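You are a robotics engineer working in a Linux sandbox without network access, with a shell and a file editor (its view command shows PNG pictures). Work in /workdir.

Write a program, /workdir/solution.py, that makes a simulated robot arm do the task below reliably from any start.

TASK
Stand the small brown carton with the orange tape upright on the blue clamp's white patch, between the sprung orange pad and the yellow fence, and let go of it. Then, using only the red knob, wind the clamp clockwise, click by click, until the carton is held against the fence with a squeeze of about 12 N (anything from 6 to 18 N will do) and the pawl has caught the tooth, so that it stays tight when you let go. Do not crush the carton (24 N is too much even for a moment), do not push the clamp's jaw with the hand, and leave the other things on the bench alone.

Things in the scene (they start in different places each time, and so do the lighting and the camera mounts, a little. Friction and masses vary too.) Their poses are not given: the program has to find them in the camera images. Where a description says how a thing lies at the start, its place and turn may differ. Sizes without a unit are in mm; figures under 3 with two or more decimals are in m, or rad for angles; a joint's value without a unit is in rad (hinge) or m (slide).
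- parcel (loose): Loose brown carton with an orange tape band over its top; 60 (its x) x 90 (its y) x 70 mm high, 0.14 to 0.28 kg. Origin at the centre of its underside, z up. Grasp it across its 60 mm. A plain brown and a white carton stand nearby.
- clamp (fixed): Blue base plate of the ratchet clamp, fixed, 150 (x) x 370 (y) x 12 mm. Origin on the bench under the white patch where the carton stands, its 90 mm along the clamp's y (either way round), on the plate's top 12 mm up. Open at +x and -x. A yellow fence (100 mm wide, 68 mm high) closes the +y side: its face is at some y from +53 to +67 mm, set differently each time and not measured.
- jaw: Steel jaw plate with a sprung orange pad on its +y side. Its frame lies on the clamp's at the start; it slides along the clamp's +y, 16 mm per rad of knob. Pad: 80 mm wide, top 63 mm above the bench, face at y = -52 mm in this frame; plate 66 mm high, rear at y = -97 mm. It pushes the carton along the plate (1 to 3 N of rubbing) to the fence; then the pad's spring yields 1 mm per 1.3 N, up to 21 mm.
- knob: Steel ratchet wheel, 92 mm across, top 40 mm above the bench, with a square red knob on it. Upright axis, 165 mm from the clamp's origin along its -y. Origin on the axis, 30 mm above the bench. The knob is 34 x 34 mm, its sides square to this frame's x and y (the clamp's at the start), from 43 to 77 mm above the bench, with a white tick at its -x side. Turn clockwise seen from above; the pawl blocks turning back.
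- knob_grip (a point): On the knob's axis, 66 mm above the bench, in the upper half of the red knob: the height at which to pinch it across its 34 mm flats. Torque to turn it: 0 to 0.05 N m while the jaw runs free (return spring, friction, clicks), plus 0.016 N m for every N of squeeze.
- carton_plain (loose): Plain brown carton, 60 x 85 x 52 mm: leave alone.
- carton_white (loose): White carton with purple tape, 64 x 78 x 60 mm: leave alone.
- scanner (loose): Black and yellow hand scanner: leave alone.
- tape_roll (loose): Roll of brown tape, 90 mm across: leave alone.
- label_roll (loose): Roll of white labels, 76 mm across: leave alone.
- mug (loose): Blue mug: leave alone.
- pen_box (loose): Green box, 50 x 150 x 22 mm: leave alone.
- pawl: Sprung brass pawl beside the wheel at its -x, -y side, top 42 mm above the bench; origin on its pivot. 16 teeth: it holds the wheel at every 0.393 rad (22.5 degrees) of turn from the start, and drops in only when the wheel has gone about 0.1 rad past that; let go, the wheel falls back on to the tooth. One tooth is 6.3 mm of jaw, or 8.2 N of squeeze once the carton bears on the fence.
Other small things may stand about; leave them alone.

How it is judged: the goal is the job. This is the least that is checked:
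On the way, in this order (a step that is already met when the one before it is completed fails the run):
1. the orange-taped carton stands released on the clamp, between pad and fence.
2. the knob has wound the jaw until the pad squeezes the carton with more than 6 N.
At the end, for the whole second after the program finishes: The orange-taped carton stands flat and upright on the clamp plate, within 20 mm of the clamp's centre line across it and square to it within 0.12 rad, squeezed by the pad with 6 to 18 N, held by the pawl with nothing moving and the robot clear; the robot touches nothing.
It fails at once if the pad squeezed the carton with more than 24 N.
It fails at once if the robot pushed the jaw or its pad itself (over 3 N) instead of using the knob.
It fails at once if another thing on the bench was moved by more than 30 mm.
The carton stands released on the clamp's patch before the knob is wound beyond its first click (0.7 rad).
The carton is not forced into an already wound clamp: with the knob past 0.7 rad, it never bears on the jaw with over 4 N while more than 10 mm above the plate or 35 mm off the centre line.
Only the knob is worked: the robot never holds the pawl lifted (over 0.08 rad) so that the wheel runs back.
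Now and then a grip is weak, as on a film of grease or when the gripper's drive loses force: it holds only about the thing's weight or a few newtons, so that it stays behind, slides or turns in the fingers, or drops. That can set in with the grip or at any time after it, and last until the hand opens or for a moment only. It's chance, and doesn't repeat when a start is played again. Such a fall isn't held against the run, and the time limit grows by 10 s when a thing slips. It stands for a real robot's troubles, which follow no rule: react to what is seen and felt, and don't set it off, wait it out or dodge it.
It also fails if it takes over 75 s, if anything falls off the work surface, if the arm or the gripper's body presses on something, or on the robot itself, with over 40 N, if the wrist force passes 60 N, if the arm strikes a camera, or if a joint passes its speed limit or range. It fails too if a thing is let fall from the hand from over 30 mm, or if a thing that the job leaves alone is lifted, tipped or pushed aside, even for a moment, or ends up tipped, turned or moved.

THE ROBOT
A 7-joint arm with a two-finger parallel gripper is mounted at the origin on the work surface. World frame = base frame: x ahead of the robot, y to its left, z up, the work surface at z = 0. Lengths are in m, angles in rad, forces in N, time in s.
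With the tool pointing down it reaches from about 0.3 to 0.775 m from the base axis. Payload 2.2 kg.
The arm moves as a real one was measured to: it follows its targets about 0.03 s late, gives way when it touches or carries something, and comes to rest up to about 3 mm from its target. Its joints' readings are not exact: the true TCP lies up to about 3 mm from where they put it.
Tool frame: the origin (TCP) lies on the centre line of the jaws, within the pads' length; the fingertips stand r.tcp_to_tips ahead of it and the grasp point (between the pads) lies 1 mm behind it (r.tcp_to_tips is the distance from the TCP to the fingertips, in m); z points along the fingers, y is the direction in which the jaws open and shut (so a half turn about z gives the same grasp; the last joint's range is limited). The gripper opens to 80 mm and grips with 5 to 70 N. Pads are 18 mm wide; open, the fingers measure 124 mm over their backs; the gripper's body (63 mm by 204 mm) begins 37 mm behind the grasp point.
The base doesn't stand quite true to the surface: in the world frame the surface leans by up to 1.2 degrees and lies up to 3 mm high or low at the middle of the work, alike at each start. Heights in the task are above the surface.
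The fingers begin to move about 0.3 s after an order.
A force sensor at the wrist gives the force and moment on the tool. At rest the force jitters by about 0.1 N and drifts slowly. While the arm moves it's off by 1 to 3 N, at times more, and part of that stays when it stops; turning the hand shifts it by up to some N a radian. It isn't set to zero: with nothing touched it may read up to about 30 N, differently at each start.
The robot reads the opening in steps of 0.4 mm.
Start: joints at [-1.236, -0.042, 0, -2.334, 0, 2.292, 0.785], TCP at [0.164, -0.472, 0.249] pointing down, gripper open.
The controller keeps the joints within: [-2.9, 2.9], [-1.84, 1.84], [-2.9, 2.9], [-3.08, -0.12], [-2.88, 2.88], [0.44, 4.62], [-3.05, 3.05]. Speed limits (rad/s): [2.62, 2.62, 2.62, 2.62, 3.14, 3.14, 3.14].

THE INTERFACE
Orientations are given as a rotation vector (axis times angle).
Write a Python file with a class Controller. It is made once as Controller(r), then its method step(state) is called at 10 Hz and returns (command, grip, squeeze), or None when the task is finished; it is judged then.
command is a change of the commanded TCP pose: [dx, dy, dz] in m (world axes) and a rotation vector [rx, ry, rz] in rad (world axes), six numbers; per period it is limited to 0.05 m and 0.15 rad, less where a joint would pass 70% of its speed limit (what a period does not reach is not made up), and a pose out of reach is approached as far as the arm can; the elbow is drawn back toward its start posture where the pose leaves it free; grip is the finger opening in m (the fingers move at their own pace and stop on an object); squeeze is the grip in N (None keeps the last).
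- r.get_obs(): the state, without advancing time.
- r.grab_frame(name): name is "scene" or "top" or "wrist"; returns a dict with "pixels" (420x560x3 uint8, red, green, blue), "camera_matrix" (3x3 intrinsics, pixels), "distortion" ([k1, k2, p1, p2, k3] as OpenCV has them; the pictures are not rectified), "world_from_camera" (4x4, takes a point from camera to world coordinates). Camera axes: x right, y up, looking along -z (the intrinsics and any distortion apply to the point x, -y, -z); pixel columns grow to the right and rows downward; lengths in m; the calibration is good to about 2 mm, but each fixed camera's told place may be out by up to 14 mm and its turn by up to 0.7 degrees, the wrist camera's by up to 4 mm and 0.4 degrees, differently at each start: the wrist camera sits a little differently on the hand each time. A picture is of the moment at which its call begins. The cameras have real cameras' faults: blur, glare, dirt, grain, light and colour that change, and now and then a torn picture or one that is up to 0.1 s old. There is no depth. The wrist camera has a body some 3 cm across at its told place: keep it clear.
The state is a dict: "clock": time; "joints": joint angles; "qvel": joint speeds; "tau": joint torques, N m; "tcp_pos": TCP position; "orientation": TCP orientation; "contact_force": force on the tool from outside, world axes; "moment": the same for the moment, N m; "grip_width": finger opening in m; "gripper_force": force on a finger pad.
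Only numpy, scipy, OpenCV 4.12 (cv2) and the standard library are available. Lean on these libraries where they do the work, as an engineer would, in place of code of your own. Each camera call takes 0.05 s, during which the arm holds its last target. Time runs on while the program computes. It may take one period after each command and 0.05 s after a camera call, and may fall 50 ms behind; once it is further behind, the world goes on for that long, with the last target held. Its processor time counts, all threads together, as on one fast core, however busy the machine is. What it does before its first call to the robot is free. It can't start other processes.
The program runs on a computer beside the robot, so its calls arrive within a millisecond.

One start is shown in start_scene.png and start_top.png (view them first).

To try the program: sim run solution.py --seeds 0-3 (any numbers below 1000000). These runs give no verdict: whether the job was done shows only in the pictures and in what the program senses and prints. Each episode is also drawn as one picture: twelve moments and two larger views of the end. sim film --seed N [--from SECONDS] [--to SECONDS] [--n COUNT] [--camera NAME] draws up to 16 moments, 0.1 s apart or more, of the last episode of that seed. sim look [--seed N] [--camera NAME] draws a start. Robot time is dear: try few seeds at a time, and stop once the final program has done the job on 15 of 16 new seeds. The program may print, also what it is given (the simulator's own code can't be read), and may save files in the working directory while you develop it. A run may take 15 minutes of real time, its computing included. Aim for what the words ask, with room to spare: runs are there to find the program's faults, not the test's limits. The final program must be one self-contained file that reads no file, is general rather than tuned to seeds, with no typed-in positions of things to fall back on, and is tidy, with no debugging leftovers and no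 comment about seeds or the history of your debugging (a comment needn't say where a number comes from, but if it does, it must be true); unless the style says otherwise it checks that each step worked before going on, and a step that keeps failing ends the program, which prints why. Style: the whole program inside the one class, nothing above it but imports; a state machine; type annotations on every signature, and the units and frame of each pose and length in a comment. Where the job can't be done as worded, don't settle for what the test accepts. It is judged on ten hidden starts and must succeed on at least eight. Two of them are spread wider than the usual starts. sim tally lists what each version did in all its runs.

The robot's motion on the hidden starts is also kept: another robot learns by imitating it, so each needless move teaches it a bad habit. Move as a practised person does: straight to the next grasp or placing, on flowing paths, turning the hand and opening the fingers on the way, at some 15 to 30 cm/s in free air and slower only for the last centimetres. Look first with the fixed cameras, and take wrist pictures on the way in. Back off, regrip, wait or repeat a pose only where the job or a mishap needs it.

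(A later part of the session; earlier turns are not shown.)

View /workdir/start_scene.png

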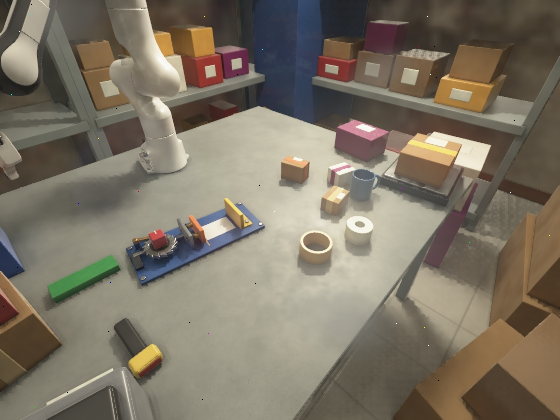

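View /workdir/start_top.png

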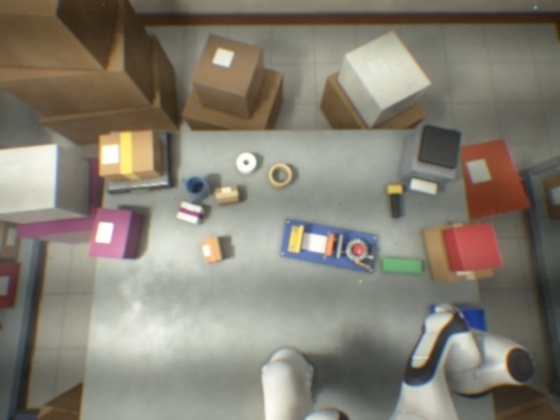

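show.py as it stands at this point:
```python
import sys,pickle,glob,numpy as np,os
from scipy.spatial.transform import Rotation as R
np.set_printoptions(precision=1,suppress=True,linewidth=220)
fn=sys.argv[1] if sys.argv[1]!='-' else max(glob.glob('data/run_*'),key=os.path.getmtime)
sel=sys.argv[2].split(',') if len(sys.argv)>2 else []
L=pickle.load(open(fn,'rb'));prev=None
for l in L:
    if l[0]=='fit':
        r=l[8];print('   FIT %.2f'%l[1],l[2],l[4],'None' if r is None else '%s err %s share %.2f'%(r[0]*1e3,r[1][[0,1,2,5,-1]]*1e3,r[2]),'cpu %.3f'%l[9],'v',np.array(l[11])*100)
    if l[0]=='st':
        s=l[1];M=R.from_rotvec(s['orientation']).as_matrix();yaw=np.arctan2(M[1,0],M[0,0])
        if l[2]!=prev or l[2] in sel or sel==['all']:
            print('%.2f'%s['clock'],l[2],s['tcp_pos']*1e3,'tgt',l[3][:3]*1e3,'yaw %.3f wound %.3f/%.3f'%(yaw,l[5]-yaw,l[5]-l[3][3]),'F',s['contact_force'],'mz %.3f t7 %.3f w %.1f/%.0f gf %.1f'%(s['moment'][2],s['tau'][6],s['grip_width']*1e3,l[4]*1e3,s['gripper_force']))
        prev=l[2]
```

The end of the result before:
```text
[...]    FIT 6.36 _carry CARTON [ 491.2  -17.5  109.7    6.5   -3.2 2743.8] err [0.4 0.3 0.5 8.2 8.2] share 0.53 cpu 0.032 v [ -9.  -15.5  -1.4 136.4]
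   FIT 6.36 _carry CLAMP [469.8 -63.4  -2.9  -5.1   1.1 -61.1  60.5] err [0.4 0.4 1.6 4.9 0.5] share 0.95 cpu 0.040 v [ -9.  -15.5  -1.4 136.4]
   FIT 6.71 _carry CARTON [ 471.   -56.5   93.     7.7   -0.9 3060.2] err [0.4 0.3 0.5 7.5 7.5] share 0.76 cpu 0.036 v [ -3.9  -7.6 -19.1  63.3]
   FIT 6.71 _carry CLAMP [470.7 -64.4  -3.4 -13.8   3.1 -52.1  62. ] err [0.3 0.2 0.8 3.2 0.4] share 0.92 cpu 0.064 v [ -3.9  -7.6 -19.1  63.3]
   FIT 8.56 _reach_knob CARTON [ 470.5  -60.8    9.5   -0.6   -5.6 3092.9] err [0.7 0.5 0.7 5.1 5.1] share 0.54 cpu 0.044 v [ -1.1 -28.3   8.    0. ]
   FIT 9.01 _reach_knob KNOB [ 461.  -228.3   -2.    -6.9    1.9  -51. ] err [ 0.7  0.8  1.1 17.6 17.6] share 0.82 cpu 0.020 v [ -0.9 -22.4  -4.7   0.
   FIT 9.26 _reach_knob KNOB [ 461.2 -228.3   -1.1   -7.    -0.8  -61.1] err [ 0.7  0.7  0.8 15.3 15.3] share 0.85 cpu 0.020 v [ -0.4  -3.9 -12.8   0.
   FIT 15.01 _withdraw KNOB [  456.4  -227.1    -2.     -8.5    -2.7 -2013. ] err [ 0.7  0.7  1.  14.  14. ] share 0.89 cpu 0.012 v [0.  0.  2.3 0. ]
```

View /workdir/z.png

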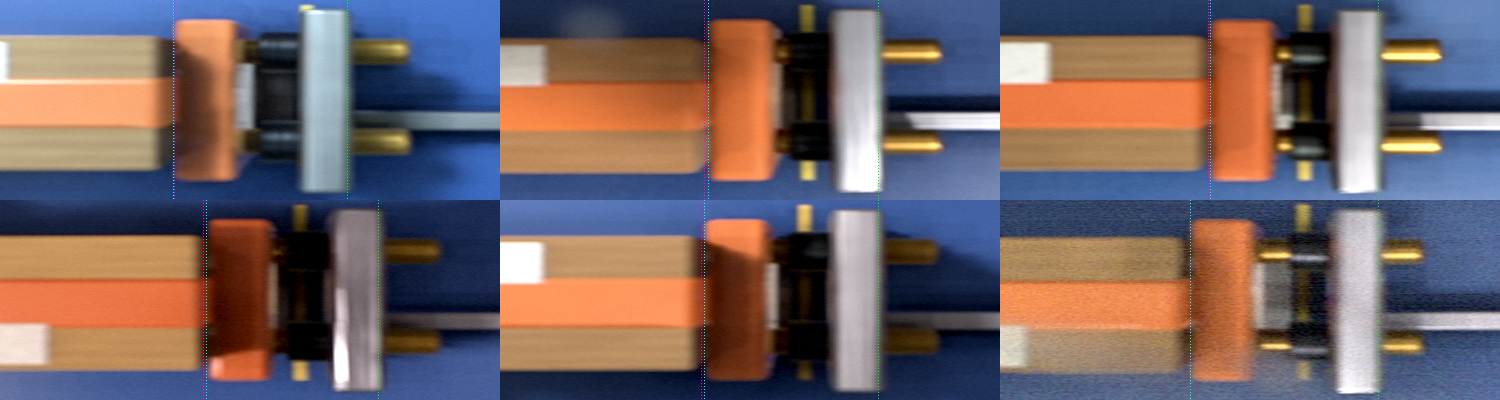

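```bash
cd /workdir; cat > z2.py <<'E'
import pickle,glob,numpy as np,sys
from scipy.spatial.transform import Rotation as R
np.set_printoptions(precision=1,suppress=True,linewidth=220)
for fn in sorted(glob.glob('data/run_*'))[1:]:
    L=[l for l in pickle.load(open(fn,'rb')) if l[0]=='st']
    yaw=lambda s:np.arctan2(*R.from_rotvec(s['orientation']).as_matrix()[[1,0],0])
    B=lambda a:np.c_[np.ones_like(a),np.sin(a),np.cos(a)]
    fr=[l[1] for l in L if l[2] in('_approach','_carry','_reach_knob')]
    a=np.array([yaw(s) for s in fr]);m=np.array([s['moment'][2] for s in fr]);k=np.linalg.lstsq(B(a),m,rcond=None)[0]
    W=[l for l in L if l[2]=='_wind' and l[1]['grip_width']<.036]
    a=np.array([yaw(l[1]) for l in W]);w=W[0][5]-a;t=np.array([l[1]['moment'][2] for l in W])-B(a)@k
    pred=1300*(.016*w-(W[0][6][6]-.038));n=w.argmax()
    e=[l[1] for l in L if l[2]=='_withdraw'][-5:]
    F=np.array([l[1]['contact_force'] for l in W])-[l for l in L if l[2]=='_wind'][0][1]['contact_force']
    print(fn[-13:],'amp %.2f rms %.3f end-bias %.1f N'%(np.hypot(*k[1:]),np.std(m-B(np.array([yaw(s) for s in fr]))@k),np.mean([s['moment'][2]-(B(np.array([yaw(s)]))@k)[0] for s in e])/.016),'Fmax',np.abs(F).max(0))
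    print('   pred',pred[3::2]);print('   felt',t[3::2]/.016)
E
python3 z2.py; python3 show.py - _set_down,_grasp,_withdraw | grep -v FIT | cut -c1-200
```

```text
218013645.pkl amp 0.05 rms 0.012 end-bias 0.1 N Fmax [4.8 3.7 5.2]
   pred [-29.6 -25.8 -21.6 -17.5 -13.3  -9.2  -5.   -0.9   3.    6.1   8.5  10.3  11.8  12.9  13.2  11.6  10.1]
   felt [ 2.7  4.6  4.8  6.9  5.7  6.7  6.   9.4 12.6 15.9 18.6 20.  19.7 22.2 21.1 17.4 15.3]
218016411.pkl amp 0.02 rms 0.010 end-bias 0.1 N Fmax [7.5 5.5 6.8]
   pred [-39.1 -35.3 -31.2 -27.  -22.8 -18.7 -14.5 -10.4  -6.2  -2.    1.9   4.9   7.3   9.1  10.6  11.6  12.   10.3   8.8]
   felt [ 4.2  6.8  6.   7.9  6.6  6.9  5.9  6.4  5.3  8.3 11.  14.5 16.1 17.6 17.9 20.3 18.5 15.4 13.7]
218016651.pkl amp 0.03 rms 0.012 end-bias -0.1 N Fmax [6.9 5.2 8.4]
   pred [-34.9 -31.1 -26.9 -22.8 -18.6 -14.5 -10.3  -6.2  -2.    2.2   6.1   9.1  11.5  13.3  14.7  15.8  16.1  14.5  13. ]
   felt [ 6.1  7.4  7.2  9.1  8.5  8.6  7.8  9.   7.4 12.  15.2 18.6 20.7 20.6 22.3 23.8 22.7 18.3 17.1]
218234091.pkl amp 0.20 rms 0.012 end-bias 0.2 N Fmax [7.8 3.8 4.8]
   pred [-29.6 -25.8 -21.6 -17.4 -13.3  -9.1  -5.   -0.8   3.1   6.2   8.6  10.4  11.9  13.   13.3  11.5]
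   felt [ 3.9  6.3  5.7  7.2  5.6  7.9  6.3  6.6  7.3 11.5 13.2 14.2 14.9 18.  14.9 12.5]
218235317.pkl amp 0.02 rms 0.009 end-bias 0.6 N Fmax [5.8 3.7 7. ]
   pred [-26.7 -22.9 -18.7 -14.6 -10.4  -6.2  -2.1   2.1   6.    9.1  11.5  13.3  14.8  15.9  16.2  14.4]
   felt [ 3.   5.9  4.9  8.   6.2  8.1  6.7  9.4 12.3 15.5 16.8 18.6 19.6 21.4 19.6 16.2]
218237002.pkl amp 0.27 rms 0.010 end-bias -0.1 N Fmax [8.3 2.8 7.7]
   pred [-26.1 -22.3 -18.1 -14.   -9.8  -5.7  -1.5   2.6   6.6   9.6  12.   13.9  15.3  16.4  16.8  15. ]
   felt [ 2.6  4.9  4.3  6.1  6.8  5.5  5.6  8.3 12.6 16.2 18.4 19.2 20.8 23.3 21.5 17.3]
218242023.pkl amp 0.06 rms 0.013 end-bias 0.1 N Fmax [5.  3.4 6.7]
   pred [-24.9 -21.1 -17.  -12.8  -8.7  -4.5  -0.3   3.8   7.7  10.8  13.2  15.1  16.5  17.6  17.9  16.1]
   felt [ 4.7  6.1  5.6  7.3  7.   7.3  7.7 10.6 12.9 16.8 19.1 19.8 21.2 23.7 21.5 18.1]
218298335.pkl amp 0.05 rms 0.010 end-bias 0.1 N Fmax [2.6 2.8 3. ]
   pred [-25.9 -22.1 -18.  -13.8  -9.7  -5.5  -1.3   2.8   6.7   9.8  12.2  14.   15.5  16.6  16.9  15.1]
   felt [ 3.5  6.2  5.3  7.2  7.   7.3  7.2  9.6 13.7 17.  19.3 20.7 20.3 23.5 21.1 17.2]
218301895.pkl amp 0.07 rms 0.010 end-bias 0.2 N Fmax [3.7 3.4 2.6]
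   pred [-33.8 -30.  -25.8 -21.7 -17.5 -13.4  -9.2  -5.   -0.9   3.3   7.2  10.2  12.6  14.4  15.9  17.   17.3  15.5]
   felt [ 3.2  6.   5.5  7.3  6.1  7.2  5.8  6.1  6.2  8.7 10.8 15.  17.6 17.7 19.1 22.3 19.1 16.1]
0.00 _approach [ 164.  -471.5  248.5] tgt [ 168.7 -467.7  248.7] yaw -1.236 wound 1.236/1.224 F [ 1.3 -4.3  0.5] mz -0.028 t7 0.096 w 80.6/80 gf 0.0
4.89 _grasp [461.1 338.3  47.9] tgt [461.8 340.1  47.4] yaw 0.706 wound -0.706/-0.708 F [-0.7 -4.2  0.4] mz 0.005 t7 -0.131 w 80.2/0 gf 0.0
4.99 _grasp [461.5 338.3  47.1] tgt [461.8 340.1  47.4] yaw 0.706 wound -0.706/-0.708 F [-0.5 -4.1  0.8] mz -0.010 t7 -0.134 w 73.9/0 gf 0.0
5.09 _grasp [461.8 338.7  47. ] tgt [461.8 340.1  47.4] yaw 0.706 wound -0.706/-0.708 F [-0.5 -3.9  0.8] mz -0.003 t7 -0.135 w 64.4/0 gf 0.0
5.19 _grasp [461.8 338.9  47. ] tgt [461.8 340.1  47.4] yaw 0.706 wound -0.706/-0.708 F [-0.6 -4.2  0.5] mz -0.015 t7 -0.128 w 59.6/0 gf 30.0
5.29 _carry [461.8 338.9  47. ] tgt [461.8 340.1  53.4] yaw 0.706 wound -0.706/-0.708 F [-1.3 -4.5  0.8] mz 0.014 t7 -0.125 w 59.6/0 gf 30.0
8.39 _set_down [ 553.7 -111.7   66.2] tgt [ 555.  -110.6   65.8] yaw 1.440 wound -1.440/-1.441 F [-0.9 -4.6 -2.8] mz 0.038 t7 -0.012 w 59.6/0 gf 30.0
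8.49 _set_down [ 553.9 -111.6   65.9] tgt [ 555.  -110.6   63.8] yaw 1.440 wound -1.440/-1.441 F [-0.5 -4.7 -1.8] mz 0.036 t7 -0.013 w 59.6/0 gf 30.0
8.59 _set_down [ 553.9 -111.4   64.9] tgt [ 555.  -110.6   63.8] yaw 1.440 wound -1.440/-1.441 F [-7.1 -4.9 13.6] mz -0.042 t7 0.017 w 59.6/80 gf 30.0
8.69 _set_down [ 554.2 -111.4   65. ] tgt [ 555.  -110.6   63.8] yaw 1.440 wound -1.440/-1.441 F [-1.9 -4.3  2. ] mz -0.005 t7 0.020 w 59.6/80 gf 30.0
8.79 _set_down [ 554.2 -111.4   65. ] tgt [ 555.  -110.6   63.8] yaw 1.440 wound -1.440/-1.441 F [-1.8 -4.2  2.1] mz 0.021 t7 0.018 w 59.6/80 gf 30.0
8.89 _set_down [ 554.2 -111.4   65. ] tgt [ 555.  -110.6   63.8] yaw 1.440 wound -1.440/-1.441 F [-1.6 -4.4  1.8] mz 0.023 t7 0.026 w 59.6/80 gf 30.0
8.99 _set_down [ 554.4 -111.4   64.8] tgt [ 555.  -110.6   63.8] yaw 1.440 wound -1.440/-1.441 F [-0.6 -4.7  0.5] mz 0.039 t7 0.004 w 66.0/80 gf 0.0
9.09 _reach_knob [ 554.4 -111.5   64.6] tgt [ 555.  -110.6   69.8] yaw 1.440 wound 0.001/0.000 F [-0.7 -4.6  0.4] mz 0.048 t7 0.009 w 75.4/80 gf 0.0
10.94 _wind [ 531.1 -277.4   64.4] tgt [ 531.7 -276.9   62.7] yaw 1.441 wound 0.000/0.000 F [-0.4 -4.8  0.5] mz 0.050 t7 0.082 w 56.1/0 gf 0.0
15.24 _withdraw [ 529.7 -271.7   62.7] tgt [ 529.8 -270.7   62.5] yaw -0.939 wound 2.380/2.376 F [-2.  -3.4  1.4] mz 0.169 t7 0.112 w 33.6/56 gf 59.9
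15.34 _withdraw [ 529.7 -271.7   62.7] tgt [ 529.8 -270.7   62.5] yaw -0.933 wound 2.374/2.376 F [-2.1 -2.9  2.2] mz 0.195 t7 0.394 w 33.6/56 gf 59.9
15.44 _withdraw [ 529.5 -271.7   62.4] tgt [ 529.8 -270.7   62.5] yaw -0.936 wound 2.377/2.376 F [ 1.  -4.1  0.2] mz -0.059 t7 0.115 w 39.9/56 gf 0.0
15.54 _withdraw [ 529.6 -271.1   62. ] tgt [ 529.8 -270.7   68.5] yaw -0.936 wound 2.377/2.376 F [ 0.9 -4.   0.4] mz -0.042 t7 0.129 w 49.4/56 gf 0.0
15.64 _withdraw [ 530.3 -271.5   64.1] tgt [ 529.8 -270.7   80.5] yaw -0.936 wound 2.377/2.376 F [ 0.9 -4.6 -0.7] mz -0.053 t7 0.132 w 55.3/56 gf 0.0
15.74 _withdraw [ 531.5 -272.3   73.7] tgt [ 529.8 -270.7   93.9] yaw -0.936 wound 2.377/2.376 F [ 1.8 -4.4 -1.5] mz -0.057 t7 0.118 w 56.1/56 gf 0.0
15.84 _withdraw [ 531.7 -272.2   89.9] tgt [ 529.8 -270.7  104.4] yaw -0.936 wound 2.377/2.376 F [ 1.5 -3.7  0.9] mz -0.044 t7 0.135 w 56.1/56 gf 0.0
15.94 _withdraw [ 531.2 -271.8  104.3] tgt [ 529.8 -270.7  112.5] yaw -0.936 wound 2.377/2.376 F [ 0.6 -3.9  1.4] mz -0.058 t7 0.130 w 56.1/56 gf 0.0
16.04 _withdraw [ 530.7 -271.7  111.7] tgt [ 529.8 -270.7  118.9] yaw -0.936 wound 2.377/2.376 F [ 0.9 -3.8  1.2] mz -0.053 t7 0.141 w 56.1/56 gf 0.0
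16.14 _withdraw [ 530.7 -271.8  116.5] tgt [ 529.8 -270.7  123.9] yaw -0.936 wound 2.377/2.376 F [ 0.9 -3.9  0.2] mz -0.033 t7 0.147 w 56.1/56 gf 0.0
16.24 _withdraw [ 530.9 -271.7  122. ] tgt [ 529.8 -270.7  127.8] yaw -0.936 wound 2.377/2.376 F [ 1.2 -4.6  0. ] mz -0.043 t7 0.132 w 56.1/56 gf 0.0
16.34 _withdraw [ 530.8 -271.7  127. ] tgt [ 529.8 -270.7  130.2] yaw -0.936 wound 2.377/2.376 F [ 0.9 -4.5  0.2] mz -0.058 t7 0.135 w 56.1/56 gf 0.0
16.44 _inspect [ 530.7 -271.7  129.8] tgt [ 528.4 -266.3  131.4] yaw -0.936 wound 2.377/2.349 F [ 1.2 -4.2  0.5] mz -0.033 t7 0.131 w 56.1/56 gf 0.0
```

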